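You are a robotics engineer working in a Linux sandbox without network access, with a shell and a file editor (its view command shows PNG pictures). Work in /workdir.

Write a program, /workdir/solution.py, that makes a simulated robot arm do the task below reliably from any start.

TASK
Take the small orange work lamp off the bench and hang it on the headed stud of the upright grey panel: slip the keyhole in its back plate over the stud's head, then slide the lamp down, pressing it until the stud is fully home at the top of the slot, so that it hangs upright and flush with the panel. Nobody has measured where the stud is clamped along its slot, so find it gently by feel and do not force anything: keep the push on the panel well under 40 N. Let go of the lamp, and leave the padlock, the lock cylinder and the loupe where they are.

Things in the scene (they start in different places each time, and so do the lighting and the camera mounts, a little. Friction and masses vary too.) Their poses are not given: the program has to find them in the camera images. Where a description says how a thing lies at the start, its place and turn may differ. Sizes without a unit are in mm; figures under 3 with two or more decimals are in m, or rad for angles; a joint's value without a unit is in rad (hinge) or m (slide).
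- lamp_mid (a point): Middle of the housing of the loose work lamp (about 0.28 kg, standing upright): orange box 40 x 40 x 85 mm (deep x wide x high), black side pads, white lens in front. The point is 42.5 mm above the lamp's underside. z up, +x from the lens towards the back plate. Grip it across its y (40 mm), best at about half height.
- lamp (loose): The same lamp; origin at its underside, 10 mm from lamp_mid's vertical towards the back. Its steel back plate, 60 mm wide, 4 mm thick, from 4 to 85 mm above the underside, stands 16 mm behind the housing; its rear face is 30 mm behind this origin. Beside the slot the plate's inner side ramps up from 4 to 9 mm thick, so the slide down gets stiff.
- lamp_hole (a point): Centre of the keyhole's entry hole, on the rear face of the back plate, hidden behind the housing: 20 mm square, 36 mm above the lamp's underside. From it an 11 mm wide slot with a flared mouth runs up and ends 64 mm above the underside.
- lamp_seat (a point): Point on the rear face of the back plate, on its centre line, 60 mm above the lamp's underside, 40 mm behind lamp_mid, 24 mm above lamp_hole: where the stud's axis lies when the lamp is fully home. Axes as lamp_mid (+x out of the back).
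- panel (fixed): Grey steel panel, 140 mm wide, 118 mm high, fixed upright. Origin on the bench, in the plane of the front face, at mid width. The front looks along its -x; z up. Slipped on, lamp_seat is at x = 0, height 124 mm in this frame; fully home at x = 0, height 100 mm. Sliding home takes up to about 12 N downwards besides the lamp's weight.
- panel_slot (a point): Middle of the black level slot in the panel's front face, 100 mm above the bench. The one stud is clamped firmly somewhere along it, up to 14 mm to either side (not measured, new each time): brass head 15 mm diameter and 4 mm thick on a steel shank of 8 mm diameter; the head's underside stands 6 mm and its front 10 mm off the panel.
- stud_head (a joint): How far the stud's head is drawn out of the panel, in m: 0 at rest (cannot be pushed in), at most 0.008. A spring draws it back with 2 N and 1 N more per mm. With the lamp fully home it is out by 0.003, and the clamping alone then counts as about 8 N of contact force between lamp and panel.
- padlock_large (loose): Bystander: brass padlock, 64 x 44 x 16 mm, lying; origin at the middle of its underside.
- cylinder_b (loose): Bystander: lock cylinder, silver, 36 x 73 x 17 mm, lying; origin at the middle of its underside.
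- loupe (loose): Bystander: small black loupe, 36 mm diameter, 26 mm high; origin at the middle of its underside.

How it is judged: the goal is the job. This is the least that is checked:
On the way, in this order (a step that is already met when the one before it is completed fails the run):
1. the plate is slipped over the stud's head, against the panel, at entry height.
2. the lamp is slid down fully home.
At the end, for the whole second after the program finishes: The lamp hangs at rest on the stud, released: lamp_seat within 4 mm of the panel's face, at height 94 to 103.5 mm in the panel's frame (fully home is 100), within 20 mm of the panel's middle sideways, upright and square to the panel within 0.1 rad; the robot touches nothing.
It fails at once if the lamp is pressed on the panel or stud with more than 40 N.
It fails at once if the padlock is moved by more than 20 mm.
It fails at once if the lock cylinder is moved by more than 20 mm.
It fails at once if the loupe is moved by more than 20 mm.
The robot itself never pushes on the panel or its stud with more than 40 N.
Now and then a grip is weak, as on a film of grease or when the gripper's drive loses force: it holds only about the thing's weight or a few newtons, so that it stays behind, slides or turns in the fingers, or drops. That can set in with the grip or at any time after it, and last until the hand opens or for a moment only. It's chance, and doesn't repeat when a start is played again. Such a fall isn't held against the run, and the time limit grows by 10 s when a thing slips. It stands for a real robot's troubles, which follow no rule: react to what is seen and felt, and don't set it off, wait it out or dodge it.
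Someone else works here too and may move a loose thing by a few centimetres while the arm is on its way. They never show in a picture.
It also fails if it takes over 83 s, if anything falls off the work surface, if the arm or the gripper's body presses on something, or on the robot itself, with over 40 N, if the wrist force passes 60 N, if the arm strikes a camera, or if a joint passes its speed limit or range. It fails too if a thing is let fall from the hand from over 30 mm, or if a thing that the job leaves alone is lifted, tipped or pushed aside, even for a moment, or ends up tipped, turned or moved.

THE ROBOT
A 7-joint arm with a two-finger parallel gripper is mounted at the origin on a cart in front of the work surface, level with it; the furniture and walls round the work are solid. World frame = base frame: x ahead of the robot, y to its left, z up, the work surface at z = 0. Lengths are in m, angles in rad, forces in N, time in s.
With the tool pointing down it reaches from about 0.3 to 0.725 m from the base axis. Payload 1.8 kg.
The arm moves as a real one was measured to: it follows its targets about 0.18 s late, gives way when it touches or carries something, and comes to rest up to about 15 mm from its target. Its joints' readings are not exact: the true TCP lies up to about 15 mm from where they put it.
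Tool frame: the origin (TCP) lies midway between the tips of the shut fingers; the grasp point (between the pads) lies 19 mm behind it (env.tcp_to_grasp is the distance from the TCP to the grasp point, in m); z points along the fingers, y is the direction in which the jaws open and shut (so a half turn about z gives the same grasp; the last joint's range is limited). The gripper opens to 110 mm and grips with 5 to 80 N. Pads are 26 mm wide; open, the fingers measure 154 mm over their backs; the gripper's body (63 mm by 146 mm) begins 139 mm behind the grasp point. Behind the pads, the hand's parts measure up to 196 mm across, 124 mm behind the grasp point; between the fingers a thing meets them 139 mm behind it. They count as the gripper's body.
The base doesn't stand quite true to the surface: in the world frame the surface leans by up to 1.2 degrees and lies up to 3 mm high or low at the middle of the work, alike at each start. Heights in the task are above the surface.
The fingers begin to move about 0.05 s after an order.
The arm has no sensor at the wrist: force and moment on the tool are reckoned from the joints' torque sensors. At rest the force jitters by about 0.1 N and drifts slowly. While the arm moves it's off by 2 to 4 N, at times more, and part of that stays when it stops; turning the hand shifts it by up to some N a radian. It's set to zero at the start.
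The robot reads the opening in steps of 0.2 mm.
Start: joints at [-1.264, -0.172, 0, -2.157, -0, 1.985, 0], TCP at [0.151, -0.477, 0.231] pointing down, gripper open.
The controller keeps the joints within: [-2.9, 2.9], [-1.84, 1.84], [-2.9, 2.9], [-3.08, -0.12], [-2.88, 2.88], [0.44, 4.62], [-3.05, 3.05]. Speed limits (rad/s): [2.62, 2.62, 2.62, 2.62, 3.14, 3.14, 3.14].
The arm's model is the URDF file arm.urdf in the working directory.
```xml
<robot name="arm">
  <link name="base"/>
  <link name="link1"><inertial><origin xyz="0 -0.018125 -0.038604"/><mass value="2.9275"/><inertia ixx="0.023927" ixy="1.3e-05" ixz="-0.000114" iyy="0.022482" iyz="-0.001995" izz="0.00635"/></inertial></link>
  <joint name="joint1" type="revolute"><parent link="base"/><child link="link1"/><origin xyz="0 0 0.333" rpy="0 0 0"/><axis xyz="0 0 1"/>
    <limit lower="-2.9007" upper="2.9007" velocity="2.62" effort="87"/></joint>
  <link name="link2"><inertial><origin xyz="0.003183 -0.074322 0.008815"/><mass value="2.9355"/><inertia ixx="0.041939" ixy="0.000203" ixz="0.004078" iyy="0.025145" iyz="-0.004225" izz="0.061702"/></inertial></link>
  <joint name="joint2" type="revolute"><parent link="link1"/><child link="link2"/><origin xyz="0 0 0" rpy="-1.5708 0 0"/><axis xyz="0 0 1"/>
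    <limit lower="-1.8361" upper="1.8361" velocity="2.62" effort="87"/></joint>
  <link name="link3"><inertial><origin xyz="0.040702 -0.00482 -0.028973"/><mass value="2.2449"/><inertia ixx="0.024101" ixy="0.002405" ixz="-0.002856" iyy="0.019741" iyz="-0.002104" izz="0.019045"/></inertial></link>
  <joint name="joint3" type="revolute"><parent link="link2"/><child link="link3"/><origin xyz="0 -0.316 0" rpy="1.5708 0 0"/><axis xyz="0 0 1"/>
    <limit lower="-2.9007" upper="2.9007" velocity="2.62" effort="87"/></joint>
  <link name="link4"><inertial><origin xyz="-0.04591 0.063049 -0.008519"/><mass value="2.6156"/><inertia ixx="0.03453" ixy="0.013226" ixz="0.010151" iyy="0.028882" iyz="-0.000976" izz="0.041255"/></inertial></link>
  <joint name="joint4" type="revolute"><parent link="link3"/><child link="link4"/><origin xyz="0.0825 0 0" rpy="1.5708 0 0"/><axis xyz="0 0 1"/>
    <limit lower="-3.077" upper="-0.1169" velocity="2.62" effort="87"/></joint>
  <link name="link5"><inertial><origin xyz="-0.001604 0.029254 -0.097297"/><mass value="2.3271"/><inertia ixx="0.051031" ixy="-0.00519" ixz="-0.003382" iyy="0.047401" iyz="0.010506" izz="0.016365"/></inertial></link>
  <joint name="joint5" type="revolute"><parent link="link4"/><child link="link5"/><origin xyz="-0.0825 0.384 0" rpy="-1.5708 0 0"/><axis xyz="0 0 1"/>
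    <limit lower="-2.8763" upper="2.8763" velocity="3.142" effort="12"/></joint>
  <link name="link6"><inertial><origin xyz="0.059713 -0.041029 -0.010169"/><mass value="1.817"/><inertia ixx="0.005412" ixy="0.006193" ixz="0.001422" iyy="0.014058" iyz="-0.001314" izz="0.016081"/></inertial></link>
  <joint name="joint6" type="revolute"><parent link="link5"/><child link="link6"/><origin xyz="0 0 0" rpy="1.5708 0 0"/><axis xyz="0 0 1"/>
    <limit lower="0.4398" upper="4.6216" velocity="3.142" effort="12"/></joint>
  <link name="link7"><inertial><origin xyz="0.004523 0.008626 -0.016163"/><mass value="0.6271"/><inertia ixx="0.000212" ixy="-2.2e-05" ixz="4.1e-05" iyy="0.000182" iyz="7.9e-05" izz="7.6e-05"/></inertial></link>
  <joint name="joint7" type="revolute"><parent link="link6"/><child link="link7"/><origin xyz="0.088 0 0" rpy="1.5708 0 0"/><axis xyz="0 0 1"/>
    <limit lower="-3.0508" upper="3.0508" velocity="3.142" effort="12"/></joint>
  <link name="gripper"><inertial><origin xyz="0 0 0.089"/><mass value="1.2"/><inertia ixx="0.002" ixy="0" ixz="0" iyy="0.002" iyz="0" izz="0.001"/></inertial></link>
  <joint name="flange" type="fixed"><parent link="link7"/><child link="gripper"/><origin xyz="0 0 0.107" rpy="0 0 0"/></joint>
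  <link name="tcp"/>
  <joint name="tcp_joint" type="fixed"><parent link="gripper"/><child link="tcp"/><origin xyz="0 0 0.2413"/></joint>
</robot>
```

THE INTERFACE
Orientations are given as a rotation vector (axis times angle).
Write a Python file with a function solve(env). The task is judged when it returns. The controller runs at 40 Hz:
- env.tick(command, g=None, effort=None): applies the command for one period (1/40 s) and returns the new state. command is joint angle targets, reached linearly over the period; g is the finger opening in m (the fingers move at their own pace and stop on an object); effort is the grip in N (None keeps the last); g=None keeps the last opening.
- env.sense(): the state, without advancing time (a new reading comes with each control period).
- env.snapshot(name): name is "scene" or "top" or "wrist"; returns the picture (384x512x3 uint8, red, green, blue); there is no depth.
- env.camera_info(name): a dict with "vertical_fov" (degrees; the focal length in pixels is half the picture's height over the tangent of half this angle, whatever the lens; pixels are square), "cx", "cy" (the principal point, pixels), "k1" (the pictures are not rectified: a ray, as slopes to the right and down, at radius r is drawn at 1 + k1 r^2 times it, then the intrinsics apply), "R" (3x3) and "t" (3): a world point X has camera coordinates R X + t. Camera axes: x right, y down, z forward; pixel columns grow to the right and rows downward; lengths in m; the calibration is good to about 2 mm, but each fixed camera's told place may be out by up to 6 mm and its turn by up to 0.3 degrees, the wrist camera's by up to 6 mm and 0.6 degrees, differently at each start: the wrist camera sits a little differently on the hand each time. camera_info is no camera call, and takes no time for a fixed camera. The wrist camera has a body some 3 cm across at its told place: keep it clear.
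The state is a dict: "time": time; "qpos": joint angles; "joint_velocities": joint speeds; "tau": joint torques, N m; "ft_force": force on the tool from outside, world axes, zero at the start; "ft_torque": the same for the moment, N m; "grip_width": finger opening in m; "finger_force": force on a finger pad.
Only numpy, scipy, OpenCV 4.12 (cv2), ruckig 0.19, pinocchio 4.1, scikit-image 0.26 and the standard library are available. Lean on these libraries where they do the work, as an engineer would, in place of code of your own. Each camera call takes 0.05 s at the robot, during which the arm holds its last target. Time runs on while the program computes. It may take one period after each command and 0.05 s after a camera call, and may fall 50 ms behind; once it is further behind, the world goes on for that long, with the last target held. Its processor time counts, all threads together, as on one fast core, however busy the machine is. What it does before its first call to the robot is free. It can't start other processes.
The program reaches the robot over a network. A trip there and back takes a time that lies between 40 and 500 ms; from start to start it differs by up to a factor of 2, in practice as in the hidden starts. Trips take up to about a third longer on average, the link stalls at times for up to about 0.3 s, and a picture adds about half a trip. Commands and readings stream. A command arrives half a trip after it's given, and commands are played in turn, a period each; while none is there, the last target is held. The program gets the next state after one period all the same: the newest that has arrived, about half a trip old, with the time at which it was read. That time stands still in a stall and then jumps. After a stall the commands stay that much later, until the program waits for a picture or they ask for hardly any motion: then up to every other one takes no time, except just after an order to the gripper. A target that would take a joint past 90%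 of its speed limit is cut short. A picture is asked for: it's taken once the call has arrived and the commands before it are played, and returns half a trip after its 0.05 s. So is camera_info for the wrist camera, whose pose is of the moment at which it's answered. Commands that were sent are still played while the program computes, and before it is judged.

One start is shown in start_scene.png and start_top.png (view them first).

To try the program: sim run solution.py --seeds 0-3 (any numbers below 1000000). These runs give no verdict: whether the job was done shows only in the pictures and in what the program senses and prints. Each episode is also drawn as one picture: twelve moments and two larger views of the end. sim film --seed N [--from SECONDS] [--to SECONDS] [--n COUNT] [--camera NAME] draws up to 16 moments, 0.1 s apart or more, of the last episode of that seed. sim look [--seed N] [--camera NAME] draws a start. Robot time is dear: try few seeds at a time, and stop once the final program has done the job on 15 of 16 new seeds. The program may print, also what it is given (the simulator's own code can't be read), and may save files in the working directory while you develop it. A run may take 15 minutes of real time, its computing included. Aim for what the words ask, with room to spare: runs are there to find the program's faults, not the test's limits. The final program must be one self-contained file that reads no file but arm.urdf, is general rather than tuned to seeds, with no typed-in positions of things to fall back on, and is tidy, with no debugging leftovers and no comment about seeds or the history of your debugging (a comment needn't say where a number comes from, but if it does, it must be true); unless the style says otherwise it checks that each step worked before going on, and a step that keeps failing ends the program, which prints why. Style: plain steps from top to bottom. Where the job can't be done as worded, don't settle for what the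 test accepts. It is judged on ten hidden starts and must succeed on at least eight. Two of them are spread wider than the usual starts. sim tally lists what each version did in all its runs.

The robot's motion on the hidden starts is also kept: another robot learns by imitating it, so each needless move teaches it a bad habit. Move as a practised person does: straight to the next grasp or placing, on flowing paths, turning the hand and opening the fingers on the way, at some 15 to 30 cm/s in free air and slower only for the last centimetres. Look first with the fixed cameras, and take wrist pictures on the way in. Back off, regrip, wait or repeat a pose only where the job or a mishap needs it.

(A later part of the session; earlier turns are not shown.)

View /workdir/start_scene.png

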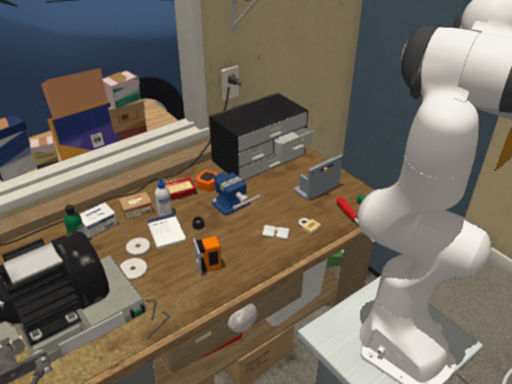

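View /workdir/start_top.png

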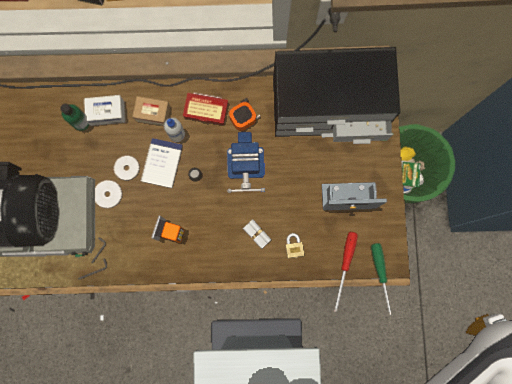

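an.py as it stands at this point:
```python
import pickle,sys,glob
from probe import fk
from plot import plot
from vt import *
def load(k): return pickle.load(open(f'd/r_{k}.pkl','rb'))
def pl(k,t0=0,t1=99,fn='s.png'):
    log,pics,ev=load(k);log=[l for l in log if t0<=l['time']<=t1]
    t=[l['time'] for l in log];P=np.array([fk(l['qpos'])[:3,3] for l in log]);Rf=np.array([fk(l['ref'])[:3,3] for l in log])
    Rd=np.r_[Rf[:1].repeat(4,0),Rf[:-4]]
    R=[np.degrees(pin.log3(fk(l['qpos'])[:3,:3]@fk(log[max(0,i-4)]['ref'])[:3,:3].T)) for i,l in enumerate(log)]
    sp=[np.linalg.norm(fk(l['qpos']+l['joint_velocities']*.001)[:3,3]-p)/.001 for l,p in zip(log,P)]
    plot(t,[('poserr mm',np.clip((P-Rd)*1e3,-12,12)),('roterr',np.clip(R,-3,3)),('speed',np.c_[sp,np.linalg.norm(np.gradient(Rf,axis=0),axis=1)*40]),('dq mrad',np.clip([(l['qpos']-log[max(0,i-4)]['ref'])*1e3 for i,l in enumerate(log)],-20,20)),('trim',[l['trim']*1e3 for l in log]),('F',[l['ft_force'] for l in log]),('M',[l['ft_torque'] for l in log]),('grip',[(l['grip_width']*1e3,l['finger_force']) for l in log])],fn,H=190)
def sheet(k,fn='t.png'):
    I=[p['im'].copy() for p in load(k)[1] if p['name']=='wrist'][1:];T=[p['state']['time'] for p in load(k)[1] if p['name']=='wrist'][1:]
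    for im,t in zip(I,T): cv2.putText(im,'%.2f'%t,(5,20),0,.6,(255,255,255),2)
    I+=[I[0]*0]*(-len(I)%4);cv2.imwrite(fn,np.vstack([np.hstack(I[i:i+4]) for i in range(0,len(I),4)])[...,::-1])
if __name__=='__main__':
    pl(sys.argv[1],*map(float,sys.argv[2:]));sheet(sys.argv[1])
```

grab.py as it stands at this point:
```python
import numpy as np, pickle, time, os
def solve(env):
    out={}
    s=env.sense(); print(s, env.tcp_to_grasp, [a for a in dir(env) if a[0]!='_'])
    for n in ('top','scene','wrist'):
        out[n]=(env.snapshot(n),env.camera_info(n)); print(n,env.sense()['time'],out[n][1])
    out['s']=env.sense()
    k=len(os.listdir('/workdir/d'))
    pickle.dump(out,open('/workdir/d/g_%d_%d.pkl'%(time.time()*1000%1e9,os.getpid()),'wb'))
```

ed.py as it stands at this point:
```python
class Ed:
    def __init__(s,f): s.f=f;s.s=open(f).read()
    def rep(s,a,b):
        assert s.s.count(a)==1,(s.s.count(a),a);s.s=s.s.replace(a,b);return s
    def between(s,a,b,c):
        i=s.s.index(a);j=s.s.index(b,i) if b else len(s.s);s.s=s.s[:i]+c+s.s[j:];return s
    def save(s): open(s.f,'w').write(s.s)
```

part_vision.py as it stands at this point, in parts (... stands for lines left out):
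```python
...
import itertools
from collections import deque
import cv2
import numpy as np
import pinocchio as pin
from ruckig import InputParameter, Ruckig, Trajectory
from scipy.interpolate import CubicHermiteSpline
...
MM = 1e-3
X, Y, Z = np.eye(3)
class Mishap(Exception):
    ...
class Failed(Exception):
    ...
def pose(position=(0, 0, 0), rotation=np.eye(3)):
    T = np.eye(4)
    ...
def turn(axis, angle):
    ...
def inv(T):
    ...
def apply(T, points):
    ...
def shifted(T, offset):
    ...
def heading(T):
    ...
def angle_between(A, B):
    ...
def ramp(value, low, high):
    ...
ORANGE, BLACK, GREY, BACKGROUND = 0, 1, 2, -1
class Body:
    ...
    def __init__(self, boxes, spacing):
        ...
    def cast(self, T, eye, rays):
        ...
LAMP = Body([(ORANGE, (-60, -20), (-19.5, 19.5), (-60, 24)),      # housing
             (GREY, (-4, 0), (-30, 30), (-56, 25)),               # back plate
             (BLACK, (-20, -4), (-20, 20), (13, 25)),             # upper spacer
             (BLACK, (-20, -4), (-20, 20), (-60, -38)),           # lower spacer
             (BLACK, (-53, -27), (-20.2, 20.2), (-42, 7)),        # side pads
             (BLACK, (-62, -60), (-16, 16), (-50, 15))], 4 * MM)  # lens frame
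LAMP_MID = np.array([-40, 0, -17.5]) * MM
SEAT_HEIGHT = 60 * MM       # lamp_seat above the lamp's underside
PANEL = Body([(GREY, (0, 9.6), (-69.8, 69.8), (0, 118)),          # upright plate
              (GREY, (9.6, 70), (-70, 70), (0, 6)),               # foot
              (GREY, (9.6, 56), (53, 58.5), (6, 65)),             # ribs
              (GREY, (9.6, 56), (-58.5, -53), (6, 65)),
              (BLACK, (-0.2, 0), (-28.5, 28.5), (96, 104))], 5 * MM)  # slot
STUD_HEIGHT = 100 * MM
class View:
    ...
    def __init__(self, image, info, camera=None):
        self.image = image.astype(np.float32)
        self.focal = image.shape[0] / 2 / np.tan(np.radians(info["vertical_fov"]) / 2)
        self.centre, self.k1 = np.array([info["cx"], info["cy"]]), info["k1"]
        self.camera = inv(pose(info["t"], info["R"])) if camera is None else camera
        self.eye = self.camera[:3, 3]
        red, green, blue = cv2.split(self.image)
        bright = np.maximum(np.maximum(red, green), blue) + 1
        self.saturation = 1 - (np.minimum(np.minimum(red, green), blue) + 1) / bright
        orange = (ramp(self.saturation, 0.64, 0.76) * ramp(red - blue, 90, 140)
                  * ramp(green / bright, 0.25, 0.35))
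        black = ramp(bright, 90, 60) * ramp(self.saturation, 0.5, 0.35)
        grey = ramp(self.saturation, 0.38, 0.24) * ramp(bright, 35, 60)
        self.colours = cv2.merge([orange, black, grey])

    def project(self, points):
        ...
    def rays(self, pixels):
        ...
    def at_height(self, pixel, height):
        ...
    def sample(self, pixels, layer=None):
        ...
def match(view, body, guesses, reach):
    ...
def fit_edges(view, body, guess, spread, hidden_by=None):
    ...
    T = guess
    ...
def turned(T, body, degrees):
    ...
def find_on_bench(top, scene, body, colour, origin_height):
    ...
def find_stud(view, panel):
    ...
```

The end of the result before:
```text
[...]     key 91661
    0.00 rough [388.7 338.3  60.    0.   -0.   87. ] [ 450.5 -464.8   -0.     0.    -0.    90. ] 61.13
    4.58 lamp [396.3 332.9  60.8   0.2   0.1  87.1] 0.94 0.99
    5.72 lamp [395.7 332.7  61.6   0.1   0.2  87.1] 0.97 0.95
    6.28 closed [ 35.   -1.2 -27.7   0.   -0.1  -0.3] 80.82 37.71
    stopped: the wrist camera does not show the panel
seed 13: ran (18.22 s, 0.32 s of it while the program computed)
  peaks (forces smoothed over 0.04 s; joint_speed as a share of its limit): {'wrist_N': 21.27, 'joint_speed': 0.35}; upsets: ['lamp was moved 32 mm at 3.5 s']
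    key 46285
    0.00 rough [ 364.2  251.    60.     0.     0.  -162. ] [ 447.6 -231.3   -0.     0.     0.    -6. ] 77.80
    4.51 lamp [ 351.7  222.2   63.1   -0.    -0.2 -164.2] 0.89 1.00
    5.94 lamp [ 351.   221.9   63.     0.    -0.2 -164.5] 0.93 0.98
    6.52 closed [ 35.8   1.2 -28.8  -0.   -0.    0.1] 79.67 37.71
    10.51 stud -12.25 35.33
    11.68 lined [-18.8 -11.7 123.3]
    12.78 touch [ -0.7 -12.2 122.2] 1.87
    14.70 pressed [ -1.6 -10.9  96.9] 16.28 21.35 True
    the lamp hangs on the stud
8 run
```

```bash
cd /workdir; python3 - <<'E'
from an import *
log,pics,ev=load('91661')
top=View(pics[0]['im'],pics[0]['info'])
a=np.hstack([pics[0]['im'][...,::-1],pics[1]['im'][...,::-1],(top.colours*255).astype(np.uint8)])
W=[[p for p in load(k)[1] if 'camera' in p][3]['im'][...,::-1] for k in('05837','46285','22689')]
cv2.imwrite('t.png',np.vstack([a,np.hstack(W)]))
log,pics,ev=load('70880')
for l in log:
    if 6.2<l['time']<8.5: print(round(l['time'],2),round(l['finger_force'],1),round(l['grip_width']*1e3,1),end=' | ')
E
```

View /workdir/t.png

```text
6.22 0.0 49.1 | 6.25 0.0 45.1 | 6.28 0.0 42.1 | 6.3 15.9 39.2 | 6.33 79.8 37.7 | 6.35 79.8 37.7 | 6.37 79.8 37.7 | 6.39 79.8 37.7 | 6.42 79.8 37.7 | 6.45 79.8 37.7 | 6.47 79.8 37.7 | 6.49 79.8 37.7 | 6.53 79.8 37.7 | 6.55 79.8 37.7 | 6.58 79.8 37.7 | 6.6 79.8 37.7 | 6.62 79.8 37.7 | 6.65 79.8 37.7 | 6.67 79.8 37.7 | 6.7 79.8 37.7 | 6.72 79.8 37.7 | 6.75 44.7 37.9 | 6.78 22.6 38.8 | 6.8 17.8 39.2 | 7.08 80.0 37.3 | 7.11 80.0 37.3 | 7.13 80.0 37.3 | 7.15 80.0 37.3 | 7.17 80.0 37.3 | 7.2 80.0 37.3 | 7.23 80.0 37.3 | 7.25 80.0 37.3 | 7.28 80.0 37.3 | 7.3 80.0 37.3 | 7.33 80.0 37.3 | 7.36 80.0 37.3 | 7.38 80.0 37.3 | 7.41 80.0 37.3 | 7.42 80.0 37.3 | 7.45 80.0 37.3 | 7.48 80.0 37.3 | 7.49 80.0 37.3 | 7.53 80.0 37.3 | 7.56 80.0 37.3 | 7.58 80.0 37.3 | 7.61 80.0 37.3 | 7.63 80.0 37.3 | 7.65 80.0 37.3 | 7.68 80.0 37.3 | 7.7 80.0 37.3 | 7.73 80.0 37.3 | 7.76 80.0 37.3 | 7.78 80.0 37.3 | 7.79 80.0 37.3 | 7.83 80.0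 37.3 | 7.86 80.0 37.3 | 7.88 80.0 37.3 | 7.91 80.0 37.3 | 7.93 80.0 37.3 | 7.96 80.0 37.3 | 7.98 80.0 37.3 | 8.0 80.0 37.3 | 8.03 80.0 37.3 | 8.06 80.0 37.3 | 8.07 80.0 37.3 | 8.11 80.0 37.3 | 8.12 80.0 37.3 | 8.15 80.0 37.3 | 8.18 80.0 37.3 | 8.21 80.0 37.3 | 8.23 80.0 37.3 | 8.26 80.0 37.3 | 8.28 80.0 37.3 | 8.31 80.0 37.3 | 8.33 80.0 37.3 | 8.36 80.0 37.3 | 8.38 80.0 37.3 | 8.41 80.0 37.3 | 8.43 48.3 37.7 |
```

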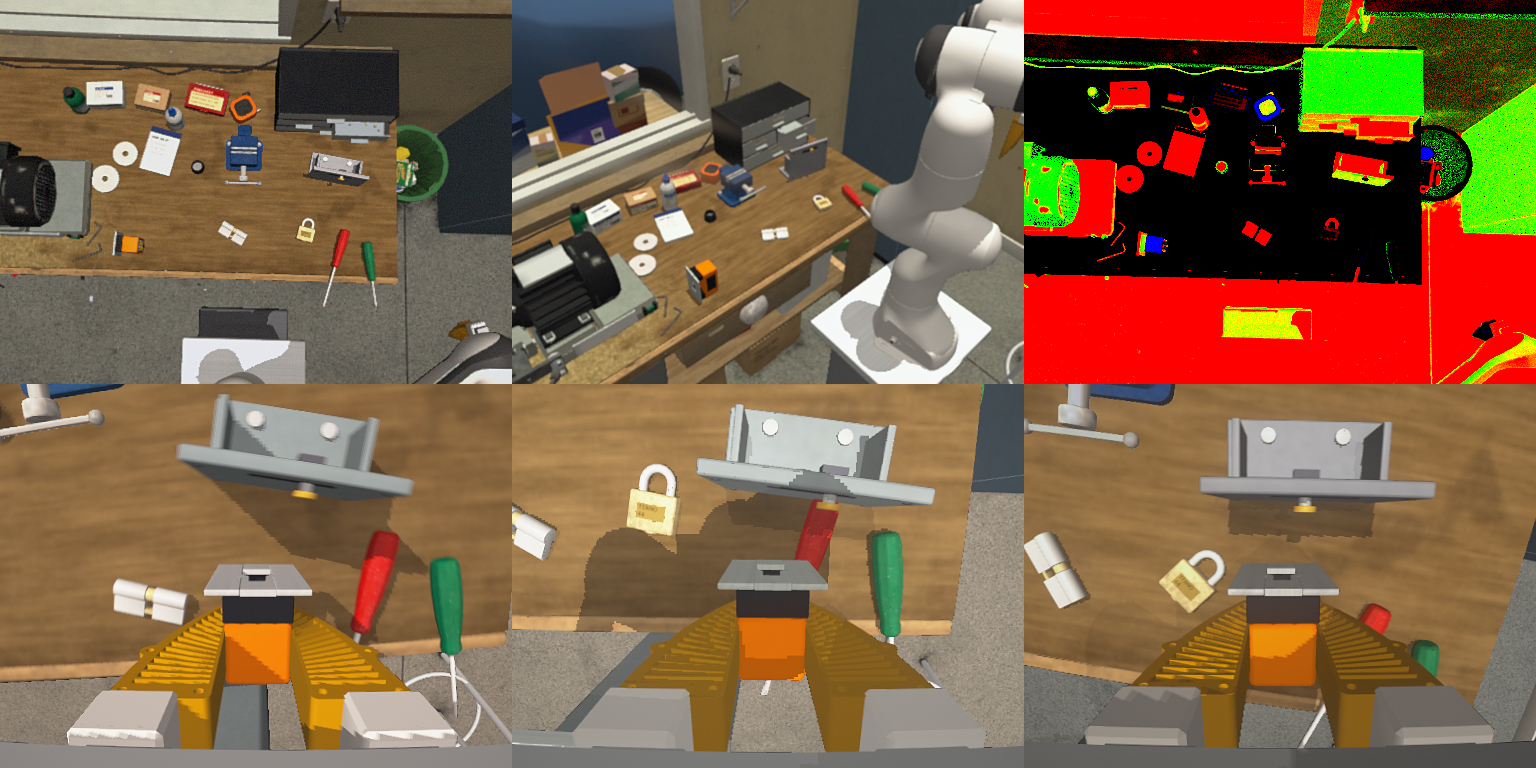

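```bash
cd /workdir; cat > grab.py <<'E'
import pickle
def solve(env):
    out={n:(env.snapshot(n),env.camera_info(n)) for n in ('top','scene','wrist')};out['s']=env.sense()
    pickle.dump(out,open('/workdir/d/g_k%05d.pkl'%(abs(out['top'][1]['t'][1])*1e7%1e5),'wb'))
E
sim run grab.py --seeds 100-123 | tail -1
python3 - <<'E'
from ed import Ed
e=Ed('part_vision.py')
e.rep("grey = ramp(self.saturation, 0.38, 0.24) * ramp(bright, 35, 60)","grey = ramp(self.saturation * ramp(bright, 0, 60), 0.38, 0.24)")
e.save()
E
cat > ft.py <<'E'
from an import *
import part_vision as pv
S=[(f[2:-4],)+tuple(pickle.load(open(f,'rb'))[n] for n in('top','scene')) for f in sorted(glob.glob('d/g_*'))]
S+=[(f[2:-4],)+tuple((p['im'],p['info']) for p in pickle.load(open(f,'rb'))[1][:2]) for f in sorted(glob.glob('d/r_*'))]
out=[];rec=[];m0=pv.match
def m(*a):
    r=m0(*a);rec.append(r[0]);return r
pv.match=m
for k,a,b in S:
    top,scene=View(*a),View(*b);o=[];it=[]
    for body,c,h in((LAMP,ORANGE,SEAT_HEIGHT),(PANEL,GREY,0)):
        rec.clear();T=find_on_bench(top,scene,body,c,h);sc=np.array(rec[:len(rec)//2*2]).reshape(-1,2).mean(1);it.append((body,T))
        o+=[show(T)[[0,1,5]].round() if T is not None else None,(sc*100).round().astype(int)]
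    print(k,*o);out.append(draw(top,it,1,(70,110,430,300)))
out+=[out[0]*0]*(-len(out)%5);cv2.imwrite('t.png',np.vstack([np.hstack(out[i:i+5]) for i in range(0,len(out),5)]))
E
export OMP_NUM_THREADS=1 OPENBLAS_NUM_THREADS=1; python3 ft.py
```

View /workdir/t.png

```text
24 run
g_221078372_1008 [ 462.  182. -144.] [ 70 -32 -15] [ 551. -150.  -12.] [47 86 64 66 70]
g_221078727_1005 [ 444.  339. -171.] [ 53 -39 -17] [ 571. -202.  -15.] [46 85 62 70 65]
g_221078787_1011 [ 429.  259. -150.] [ 64 -25 -16] [ 544. -279.    3.] [45 84 65 71 66]
g_221078902_1006 [ 447.  187. -126.] [ 67 -33 -16] [ 503. -252.   12.] [55 87 69 58 60]
g_221082868_1038 [400. 288.  72.] [ 55 -34 -17] [ 526. -277.  -12.] [46 84 64 71 66]
g_221083248_1041 [377. 301. 126.] [ 55 -25 -18] [ 416. -123.   -6.] [45 83 63 70 65]
g_221083297_1044 [470. 164. 132.] [ 65 -32 -18] [ 477. -253.   -3.] [47 84 63 71 65]
g_221083536_1047 [499. 261.  72.] [ 50 -35 -14] [ 529. -162.   -9.] [43 81 63 71 66]
g_k02558 [ 416.  183. -177.] [ 63  21 -13] [ 590. -316.    3.] [46 64 72 65 83]
g_k10290 [ 490.  102. -144.] [ 59 -30 -18] [ 480. -189.   -3.] [86 47 62 71 66]
g_k23751 [326. 333. 159.] [ 64 -24 -22] [ 530. -286.   -6.] [59 78 64 69 65]
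g_k27294 [525. 222. -45.] [ 32 -34 -14] [ 562. -179.    0.] [46 87 62 66 70]
g_k28317 [504. 160. -15.] [ 43 -27 -18] [ 572. -198.   -9.] [45 79 64 65 70]
g_k32393 [516. 179. 156.] [ 65 -32 -16] [ 516. -230.    3.] [46 85 63 70 66]
g_k36282 [512. 178.  84.] [ 58 -32  -8] [ 459. -316.    0.] [45 80 70 63 66]
g_k42689 [392. 270.  84.] [ 51 -29 -11] [ 586. -224.   -3.] [45 63 81 66 70]
g_k42953 [517. 258. -21.] [ 28 -28 -15] [ 473. -149.   -9.] [85 44 72 62 65]
g_k43835 [563. 155. -15.] [ 36 -30 -13] [ 441. -154.    9.] [85 45 65 71 65]
g_k45633 [500. 300.  15.] [ 44 -31 -15] [ 488. -125.   -3.] [87 44 71 62 66]
g_k47743 [386. 255.  -6.] [ 40 -33 -12] [ 494. -147.  -15.] [48 90 62 70 64]
g_k48671 [ 425.  248. -123.] [ 69 -32 -16] [ 563. -204.   -6.] [46 77 63 66 71]
g_k49051 [414. 282.  24.] [ 46 -29 -16] [ 425. -120.   12.] [45 87 61 71 66]
g_k64579 [480.  78. -42.] [ 46 -28 -13] [ 775. -144.  177.] [46 68 64 71 65]
g_k65075 [ 445.  277. -162.] [ 60 -28 -16] [ 455. -119.   -6.] [86 44 71 62 66]
g_k84056 [ 450.   65. -144.] [64 25 -9] [ 574. -294.    6.] [45 64 78 65 71]
g_k85282 [435. 137. 165.] [ 69 -30 -24] [ 489. -215.   12.] [57 87 63 66 68]
g_k88538 [465. 173. 129.] [ 59 -27 -10] [ 451. -297.    0.] [48 82 71 65 66]
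g_k92687 [373. 302. 102.] [ 63 -31 -18] [ 515. -176.   -9.] [46 84 60 70 65]
g_k94169 [ 476.  159. -171.] [ 57 -27 -12] [ 495. -186.    3.] [84 54 68 48 51]
g_k94260 [520. 228. -15.] [ 36  21 -15] [ 598. -304.    6.] [45 64 75 66 71]
g_k96474 [ 430.  198. -123.] [ 48  22 -24 -24] [ 559. -310.  -12.] [60 63 82 68 65]
g_k97166 [ 411.  281. -168.] [ 60 -27 -14] [ 516. -237.    3.] [57 87 63 70 66]
r_03745 [ 444.  339. -171.] [ 53 -40 -17] [ 571. -202.  -15.] [46 86 62 70 65]
r_04675 [ 429.  259. -150.] [ 64 -25 -15] [ 544. -276.    3.] [45 85 65 71 66]
r_05837 [403. 230. 162.] [ 67 -33 -10] [ 478. -166.  -12.] [46 90 63 71 66]
r_22689 [431. 238.  18.] [ 50 -30 -14] [ 536. -164.    9.] [46 83 63 71 65]
r_28420 [459. 178.  24.] [ 42 -36 -15] [ 472. -162.    9.] [46 81 59 68 58]
r_32268 [424. 199.  30.] [ 49 -30 -16] [ 499. -199.   -9.] [60 83 63 69 65]
r_32738 [400. 288.  72.] [ 55 -33 -17] [ 526. -277.  -12.] [46 84 64 71 66]
r_38354 [ 461.  183. -147.] [ 70 -32 -13] [ 551. -150.  -12.] [47 86 64 66 71]
r_46285 [ 364.  251. -162.] [ 66 -29 -17] [ 448. -231.   -6.] [59 78 71 63 66]
r_61445 [ 447.  187. -126.] [ 67 -33 -17] [ 503. -252.   12.] [56 88 69 58 60]
r_70880 [499. 261.  72.] [ 50 -35 -14] [ 529. -162.   -9.] [43 81 63 71 66]
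r_81014 [470. 164. 132.] [ 65 -32 -18 -17] [ 477. -253.   -3.] [47 84 63 70 65]
r_91661 [389. 338.  87.] [ 58 -23 -11] [ 571. -226.   -9.] [46 78 63 71 66]
r_98820 [377. 301. 126.] [ 55 -27 -18] [ 416. -123.   -6.] [45 83 63 70 66]
```

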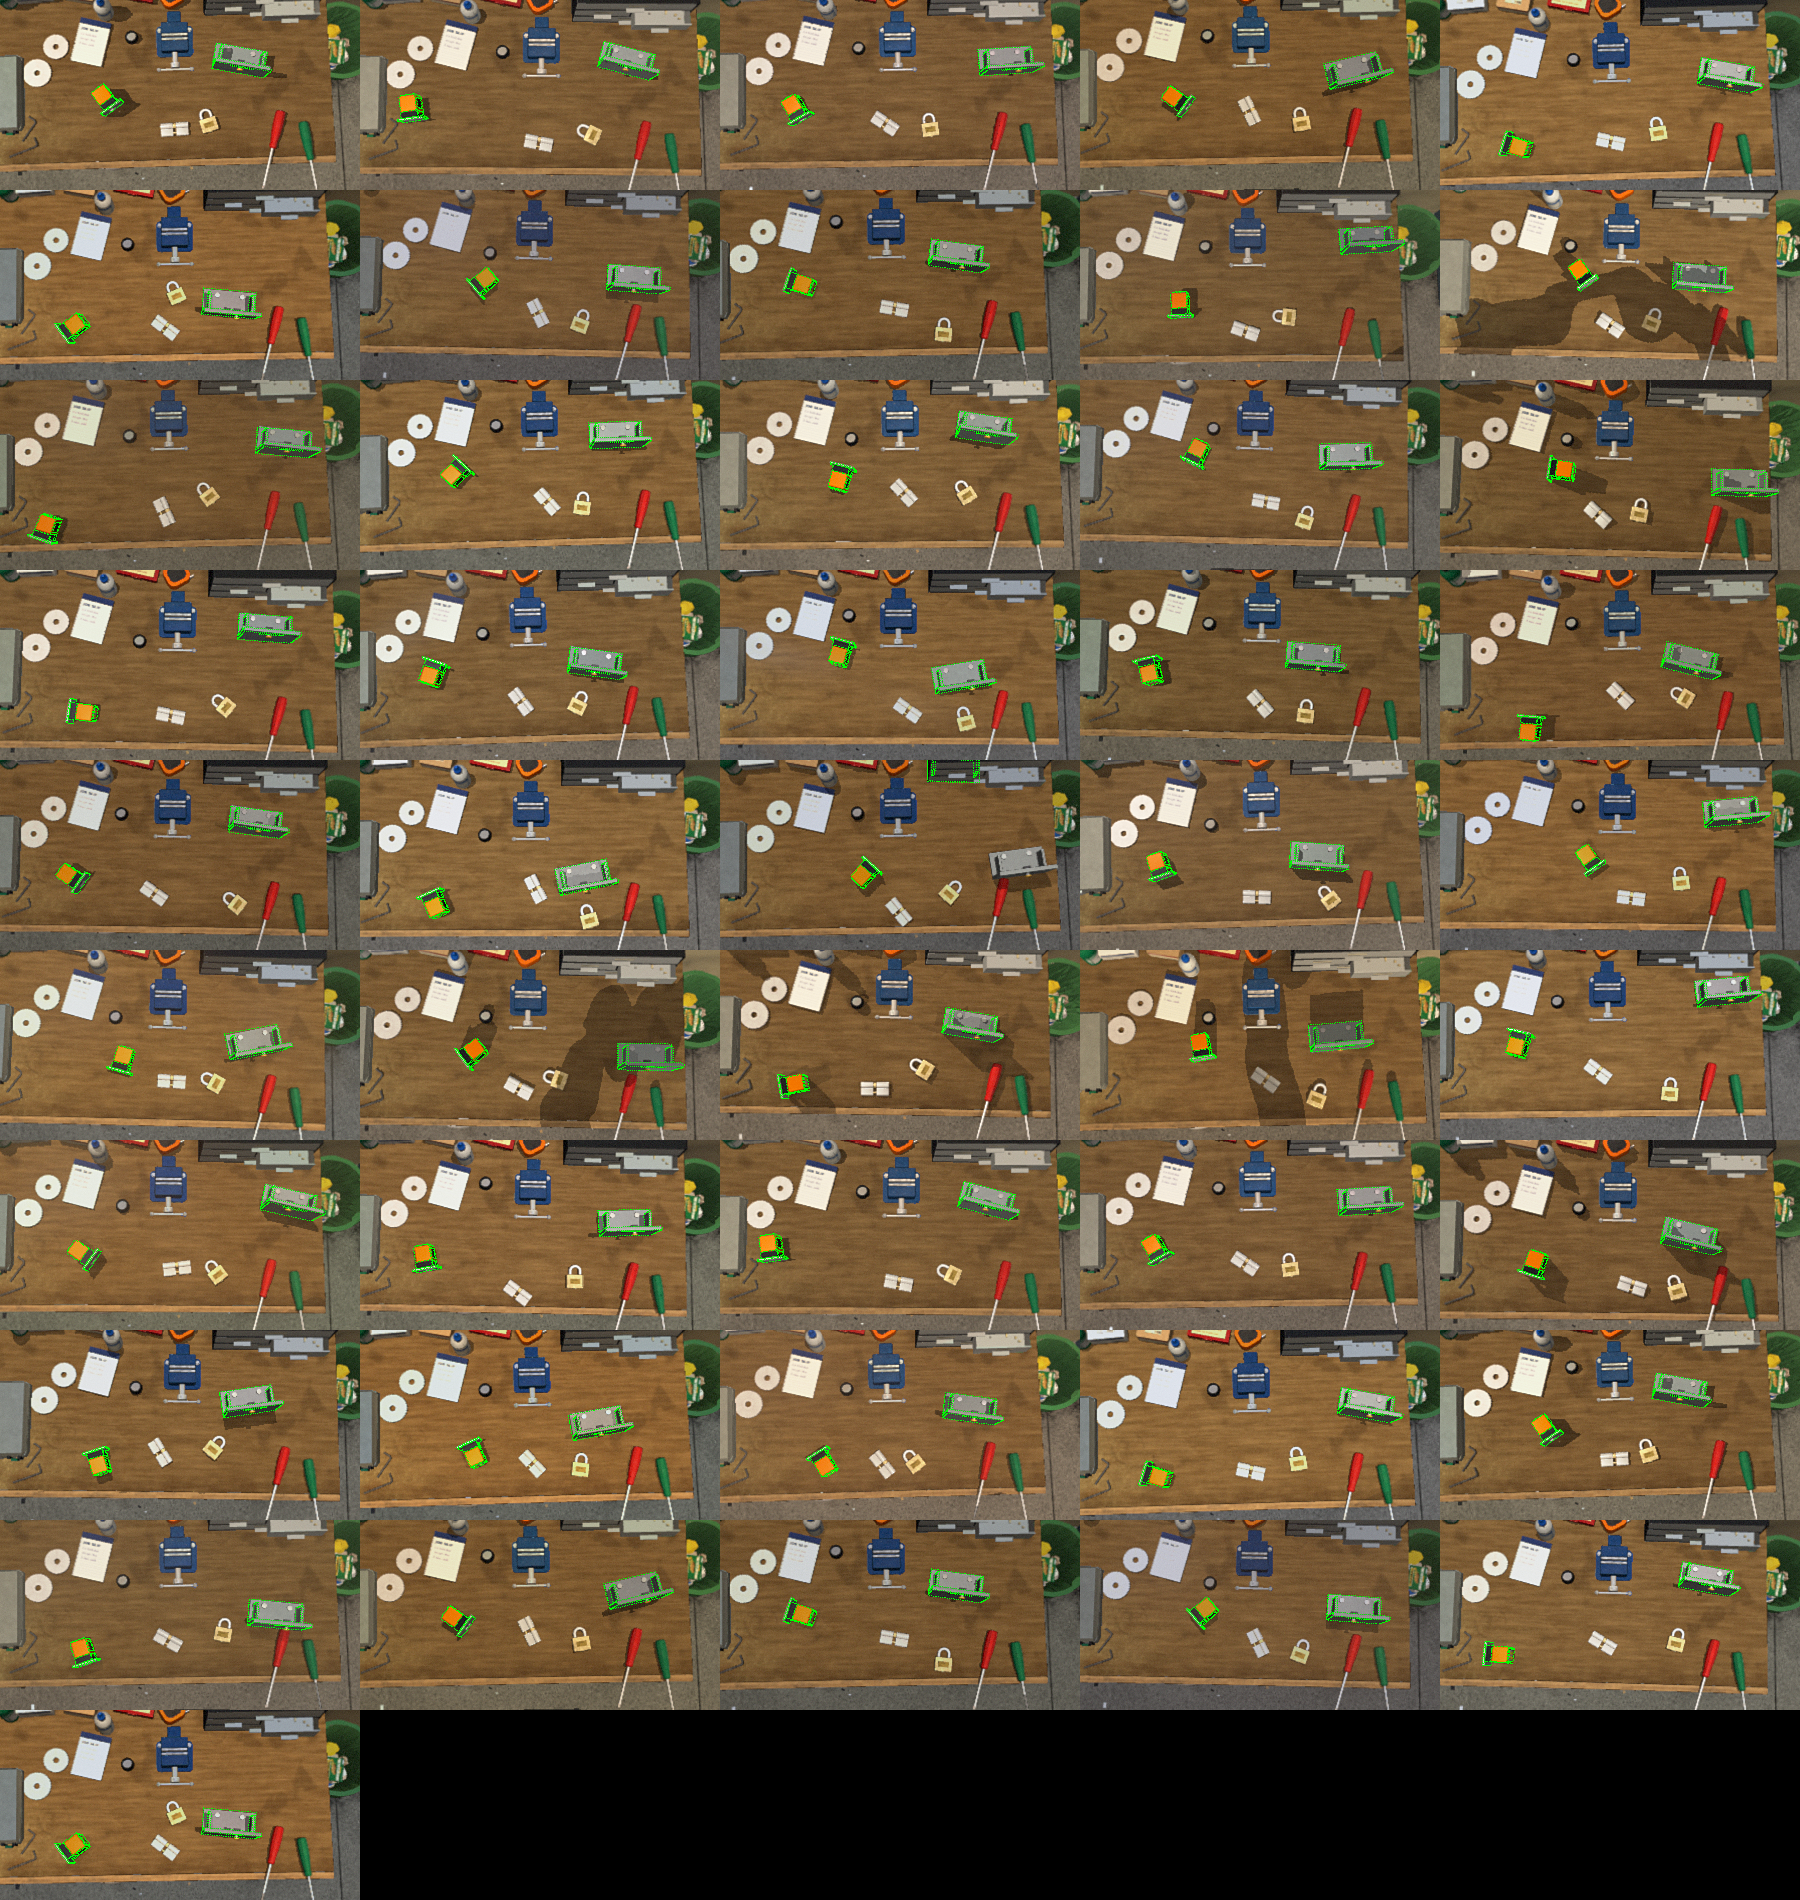

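```bash
cd /workdir; export OMP_NUM_THREADS=1 OPENBLAS_NUM_THREADS=1; cat > ft2.py <<'E'
from an import *
import part_vision as pv
S=[(f[2:-4],)+tuple(pickle.load(open(f,'rb'))[n] for n in('top','scene')) for f in sorted(glob.glob('d/g_*'))]
S+=[(f[2:-4],)+tuple((p['im'],p['info']) for p in pickle.load(open(f,'rb'))[1][:2]) for f in ['d/r_91661.pkl']]
rec=[];m0=pv.match
def m(*a):
    r=m0(*a);rec.append(r);return r
pv.match=m
def brass(view,T):
    pts=np.array([[(-8e-3,y,z) for y in np.arange(-18,19,2)*MM] for z in np.arange(92,109,2)*MM])
    c=view.sample(view.project(apply(T,pts)));y=np.minimum(c[...,0],c[...,1])-c[...,2];return y.max()-np.median(y)
for k,a,b in S:
    top,scene=View(*a),View(*b);rec.clear();T=find_on_bench(top,scene,PANEL,GREY,0);o=[]
    for (s1,T1),(s2,T2) in zip(rec[0:10:2],rec[1:10:2]):
        sp=[.005,.005,.001,.002,.002,.1]
        F1,q1=fit_edges(top,PANEL,T1,sp);F2,q2=fit_edges(scene,PANEL,T2,sp)
        o.append('%3d %3d %3d %3d %3d|'%((s1+s2)*50,q1*100,q2*100,brass(top,T1),brass(scene,T2)))
    print(k[-6:],*o)
d=pickle.load(open('d/g_k43835.pkl','rb'));top,scene=View(*d['top']),View(*d['scene'])
def wood(v,p):
    px=v.project(p);c,s=v.sample(px),v.sample(px,v.saturation)
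    return (np.abs(s-.57)<.17)&(np.abs(c[...,1]/(c[...,0]+1)-.74)<.11)
g=np.stack(np.meshgrid(np.arange(.2,.8,.005),np.arange(-.5,.5,.005),[0.]),-1)[:,:,0];H=np.zeros(g.shape[:2])
for h in np.arange(0,.15,.01):
    H[~wood(top,g+h*Z)&~wood(scene,g+h*Z)]=h+.01
im=cv2.applyColorMap(cv2.resize((H.T[::-1,::-1]*1600).astype(np.uint8),None,fx=5,fy=5,interpolation=0),cv2.COLORMAP_JET)
sc=cv2.resize(d['scene'][0][150:300,150:350,::-1],None,fx=4,fy=4,interpolation=cv2.INTER_CUBIC)
cv2.imwrite('t.png',np.hstack([im,sc]))
E
python3 ft2.py
```

View /workdir/t.png

```text
2_1008  46  33  30  20   4|  86  86  90 116  71|  63  32  25   3   1|  65  47  31   8   2|  70  41  34   4   1|
7_1005  45  31  31  15   6|  85  87  80 105  65|  62  31  27   3   4|  69  36  31   5   1|  64  43  28   6   2|
7_1011  44  33  32  16  20|  84  80  82  87  57|  64  32  34   9   2|  70  35  44   3   1|  66  46  33   7   2|
2_1006  55  32  40   5  12|  87  82  71  65  50|  68  42  31   4   2|  57  33  21   7   1|  60  44  21   9   1|
8_1038  46  31  36  34  11|  84  80  78 117  65|  64  30  19  11   2|  70  39  37   4   1|  65  46  19   7   2|
8_1041  44  31  37  32   6|  82  81  84  26  92|  63  34  18   7   1|  69  44  31   5   1|  65  42  18   6   1|
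7_1044  46  30  32  27   4|  84  84  81  88  69|  63  32  18   6   1|  70  37  39   6   1|  65  44  22   6   1|
6_1047  43  31  29  25  25|  80  85  82  99  66|  63  34  28   8   1|  70  43  30   5   1|  66  40  33   8   1|
k02558  45  31  34  12   6|  63  31  28   7   1|  71  41  35   7   1|  65  42  29   5   1|  82  82  77  68  51|
k10290  86  94  88  88  72|  47  33  33  25   4|  61  27  24   4  11|  70  42  31   3   1|  65  38  29   5   2|
k23751  58  32  35   4   3|  77  79  78  79  61|  64  29  23   7   2|  68  39  37   7   2|  65  47  19   7   1|
k27294  45  28  31  27  40|  87  79  72 111  60|  62  33  29   8   9|  66  45  35   6   1|  70  40  24   5   1|
k28317  45  31  32  19   9|  79  87  79  64  60|  63  30  32   5   1|  64  42  20   5   1|  70  35  33   5   1|
k32393  46  32  37  15   4|  85  81  79  90  55|  62  32  24   6   2|  70  32  32   4   1|  65  39  30   5   1|
k36282  45  34  35  10   5|  79  82  80  53  63|  70  38  29   5   1|  63  29  30   7   3|  65  45  26   5   2|
k42689  44  26  27  22   2|  62  34  32   6   1|  80  83  81  77  56|  65  43  27   4   1|  70  41  33   2   1|
k42953  84  84  75  83  62|  43  29  32  10  33|  71  41  30   7   1|  62  27  29   4  10|  65  41  30   4   2|
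k43835  84  90  75  84  65|  45  30  29  19  19|  64  30  31   4   2|  70  40  30   5   2|  65  43  37   7   2|
k45633  87  79  85  30  57|  43  33  29  14   6|  70  37  32   6   1|  61  30  21  11   1|  65  44  19   6   2|
k47743  47  32  34  15   8|  90  86  83 100  69|  62  29  23   8   1|  70  46  36   5   1|  64  42  25   7   2|
k48671  46  34  27  20  16|  76  83  81  29  58|  62  34  25   6   2|  65  45  32  12   4|  70  42  34   4   1|
k49051  45  31  39  33   9|  86  87  78  18  80|  60  33  27   7   8|  70  41  30   4   1|  66  45  21   7   2|
k64579  46  30  43  29   7|  68  89  76   7  43|  64  30  28   7   1|  71  42  42   4   1|  65  44  29   6   1|
k65075  86  88  84  68  70|  44  28  33  11   8|  71  36  33   7   1|  62  33  27   6   7|  65  41  32   5   1|
k84056  45  29  44  36   7|  63  31  27   6   1|  77  77  81  98  63|  65  44  22   8   1|  70  38  34   5   1|
k85282  57  29  35   7   3|  87  78  83   9  44|  63  29  30   7   1|  65  43  29   4   1|  68  37  34   2   1|
k88538  47  29  41  17   7|  81  84  82  67  42|  71  39  37   3   1|  64  31  28   6   2|  65  45  22   6   1|
k92687  46  27  34  14   8|  83  85  90 118  74|  60  31  28   8  11|  70  35  31   9   2|  65  40  20  10   1|
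k94169  84  91  82  78  75|  54  34  35   3   4|  68  39  30   4   1|  47  29  20   5   5|  50  44  21   6   2|
k94260  44  31  30  31  18|  64  31  32   7   1|  74  70  79  93  58|  65  44  32   8   1|  70  41  34   5   1|
k96474  59  32  40  18   5|  63  30  31   4   2|  81  83  81  98  65|  68  37  31   5   2|  64  42  32   5   2|
k97166  57  33  36   9   5|  86  77  79 106  59|  62  31  24   6   2|  70  37  36   4   3|  66  46  31   6   2|
_91661  46  32  28  20  11|  78  79  78 110  59|  62  30  29   6   5|  70  39  29   3   1|  65  45  29   6   2|
Traceback (most recent call last):
  File "/workdir/ft2.py", line 28, in <module>
    cv2.imwrite('t.png',np.hstack([im,sc]))
                        ~~~~~~~~~^^^^^^^^^
ValueError: all the input array dimensions except for the concatenation axis must match exactly, but along dimension 0, the array at index 0 has size 605 and the array at index 1 has size 600
```

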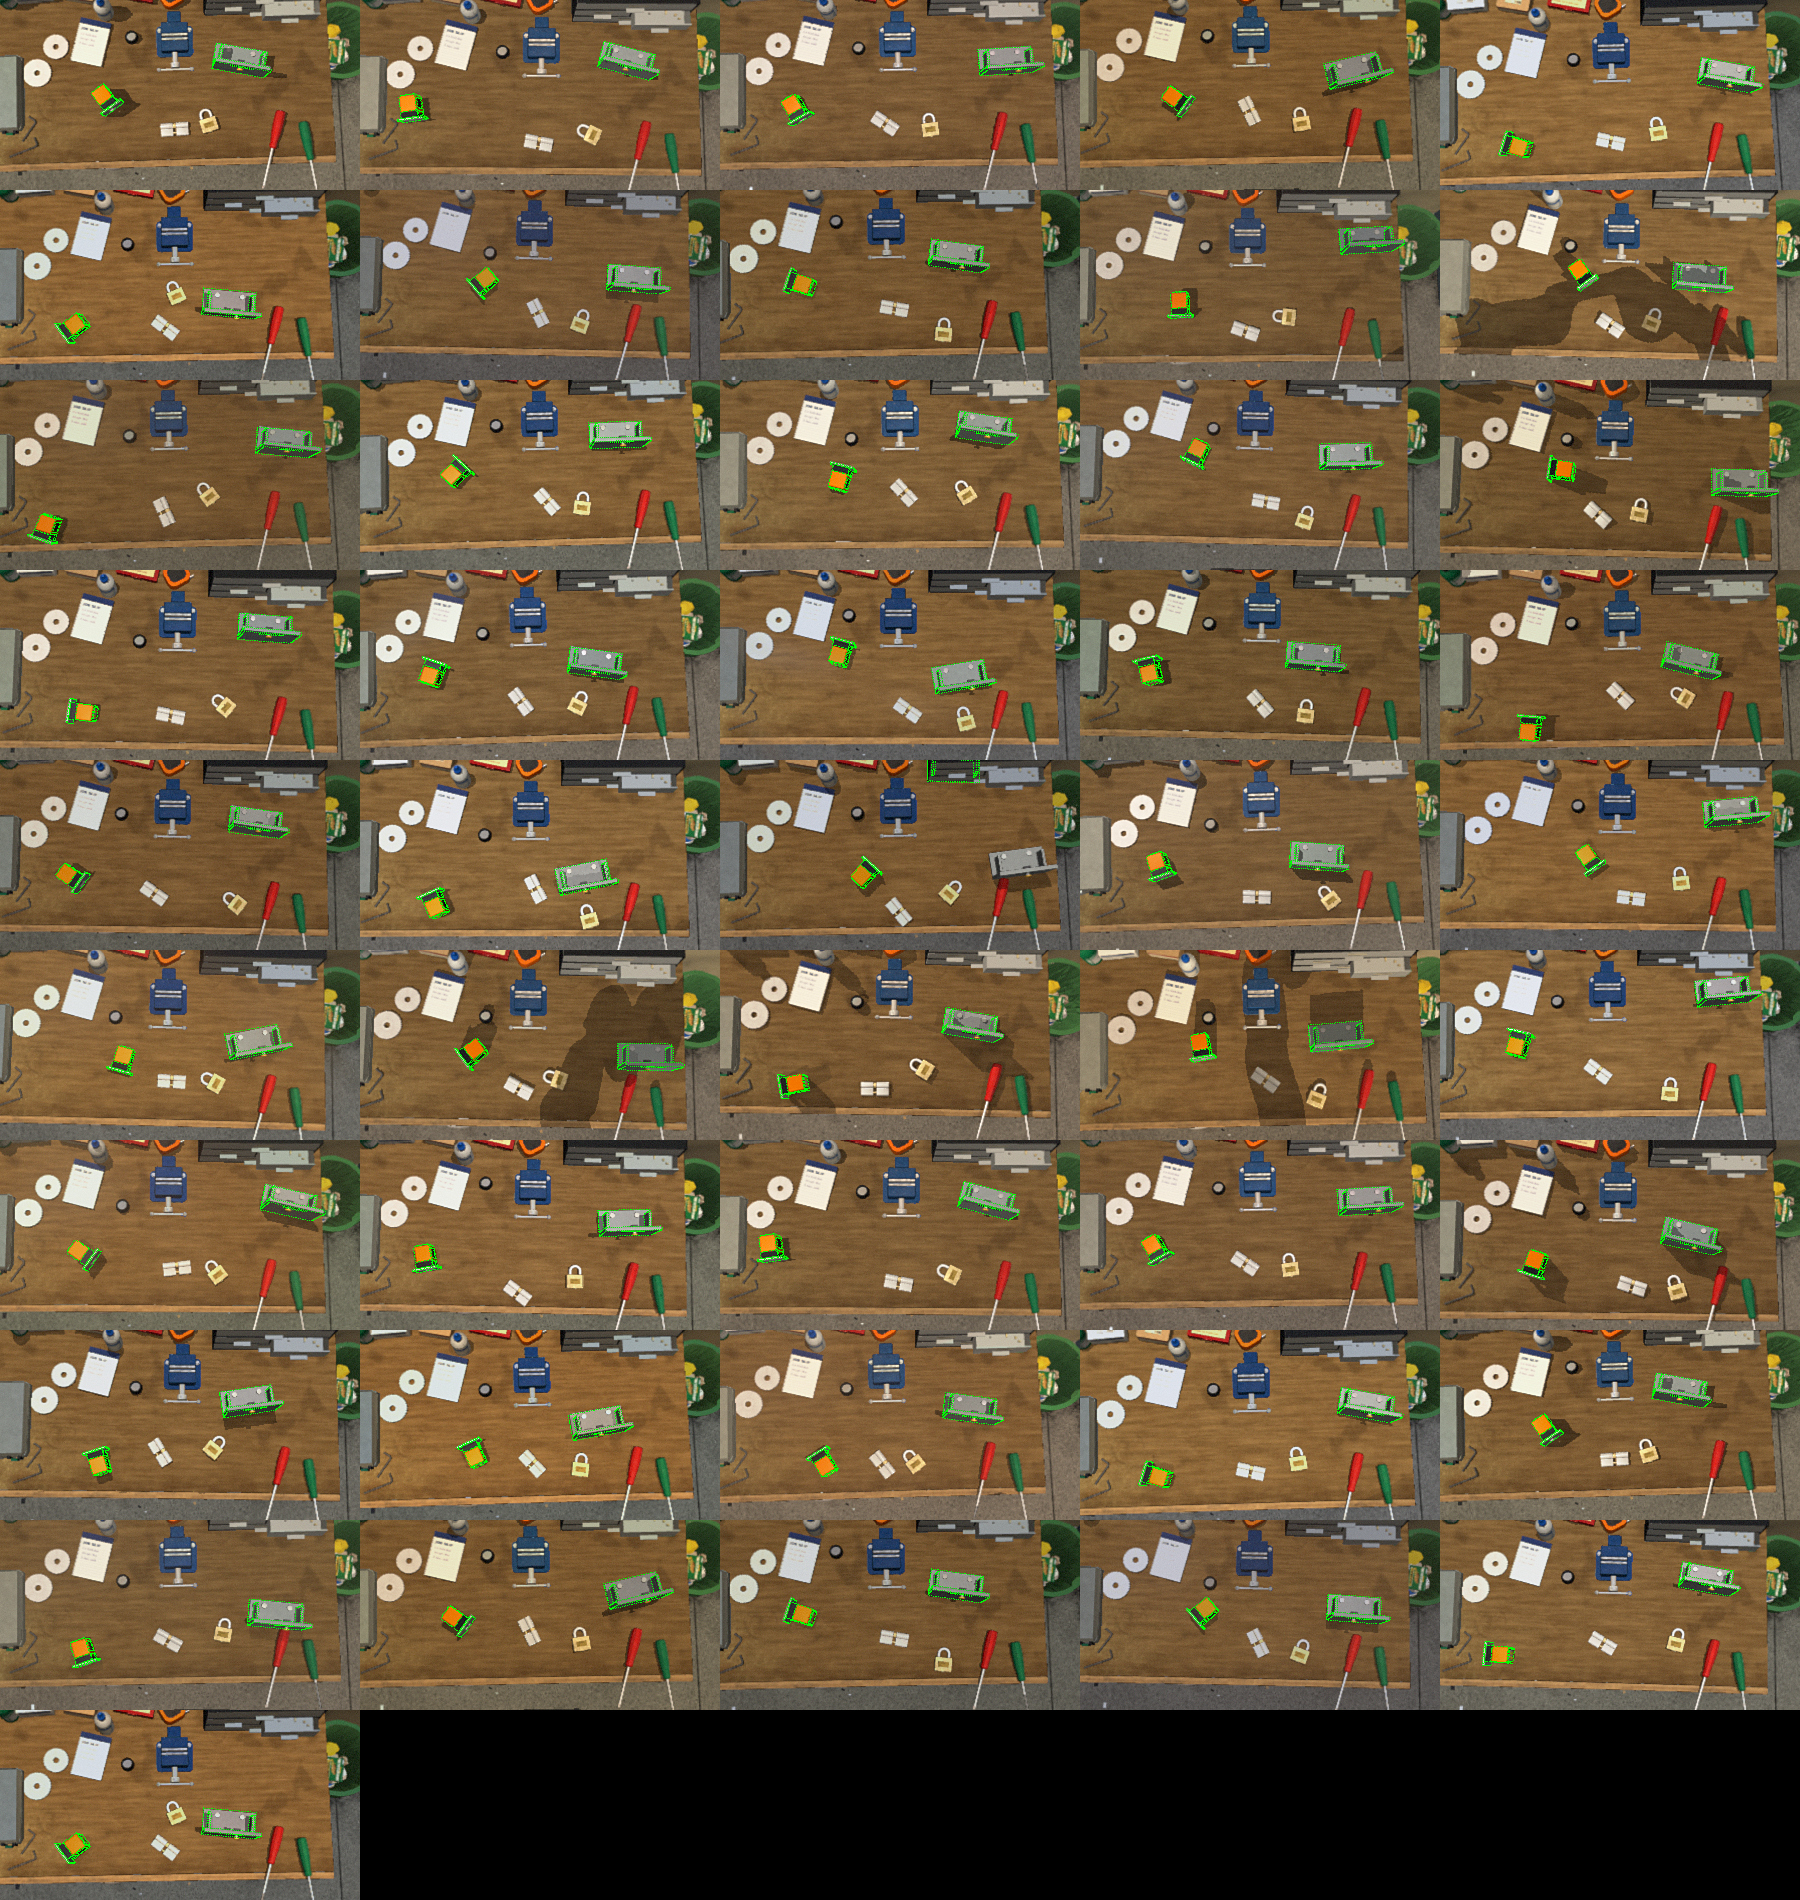

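```bash
cd /workdir; export OMP_NUM_THREADS=1 OPENBLAS_NUM_THREADS=1; sed -i 's/np.hstack(\[im,sc\])/np.hstack([im[:600],sc])/; s/^for k,a,b in S:/for k,a,b in S[:0]:/' ft2.py; cat >> ft2.py <<'E'
def tri(u1,u2):
    a,b=top.rays(np.array(u1,float)),scene.rays(np.array(u2,float));s=np.linalg.lstsq(np.c_[a,-b],scene.eye-top.eye,rcond=None)[0];return (top.eye+a*s[0])*1e3
print((H[100:106,66:92]*1e3).astype(int))
E
python3 ft2.py
```

View /workdir/t.png

```text
[[  0   0   0  90  80   0   0   0 150 150 150 150 150 150 150 150 150 150 150 150 150 150 150 150 150 150]
 [  0   0   0  90  80  80  90  80 150 150 150 150 150 150 150 150 150 150 150 150 150 150 150 150 150 150]
 [  0   0   0  90  90  90 140 150 150 150 150 150 150 150 150 150 150 150 150 150 150 150 150 150 150 150]
 [  0   0   0  99  99 150 150 150 150 150 150 150 150 150 150 150 150 150 150 150 150 150 150 150 150 150]
 [  0   0   0 150 150 150 150 150 150 150 150 150 150 150 150 150 150 150 150 150 150 150 150 150 150 150]
 [  0   0 150 150 150 140 110  80 150 150 150 150 150 150 150 150 150 150 150 150 150 150 150 150 150 150]]
```

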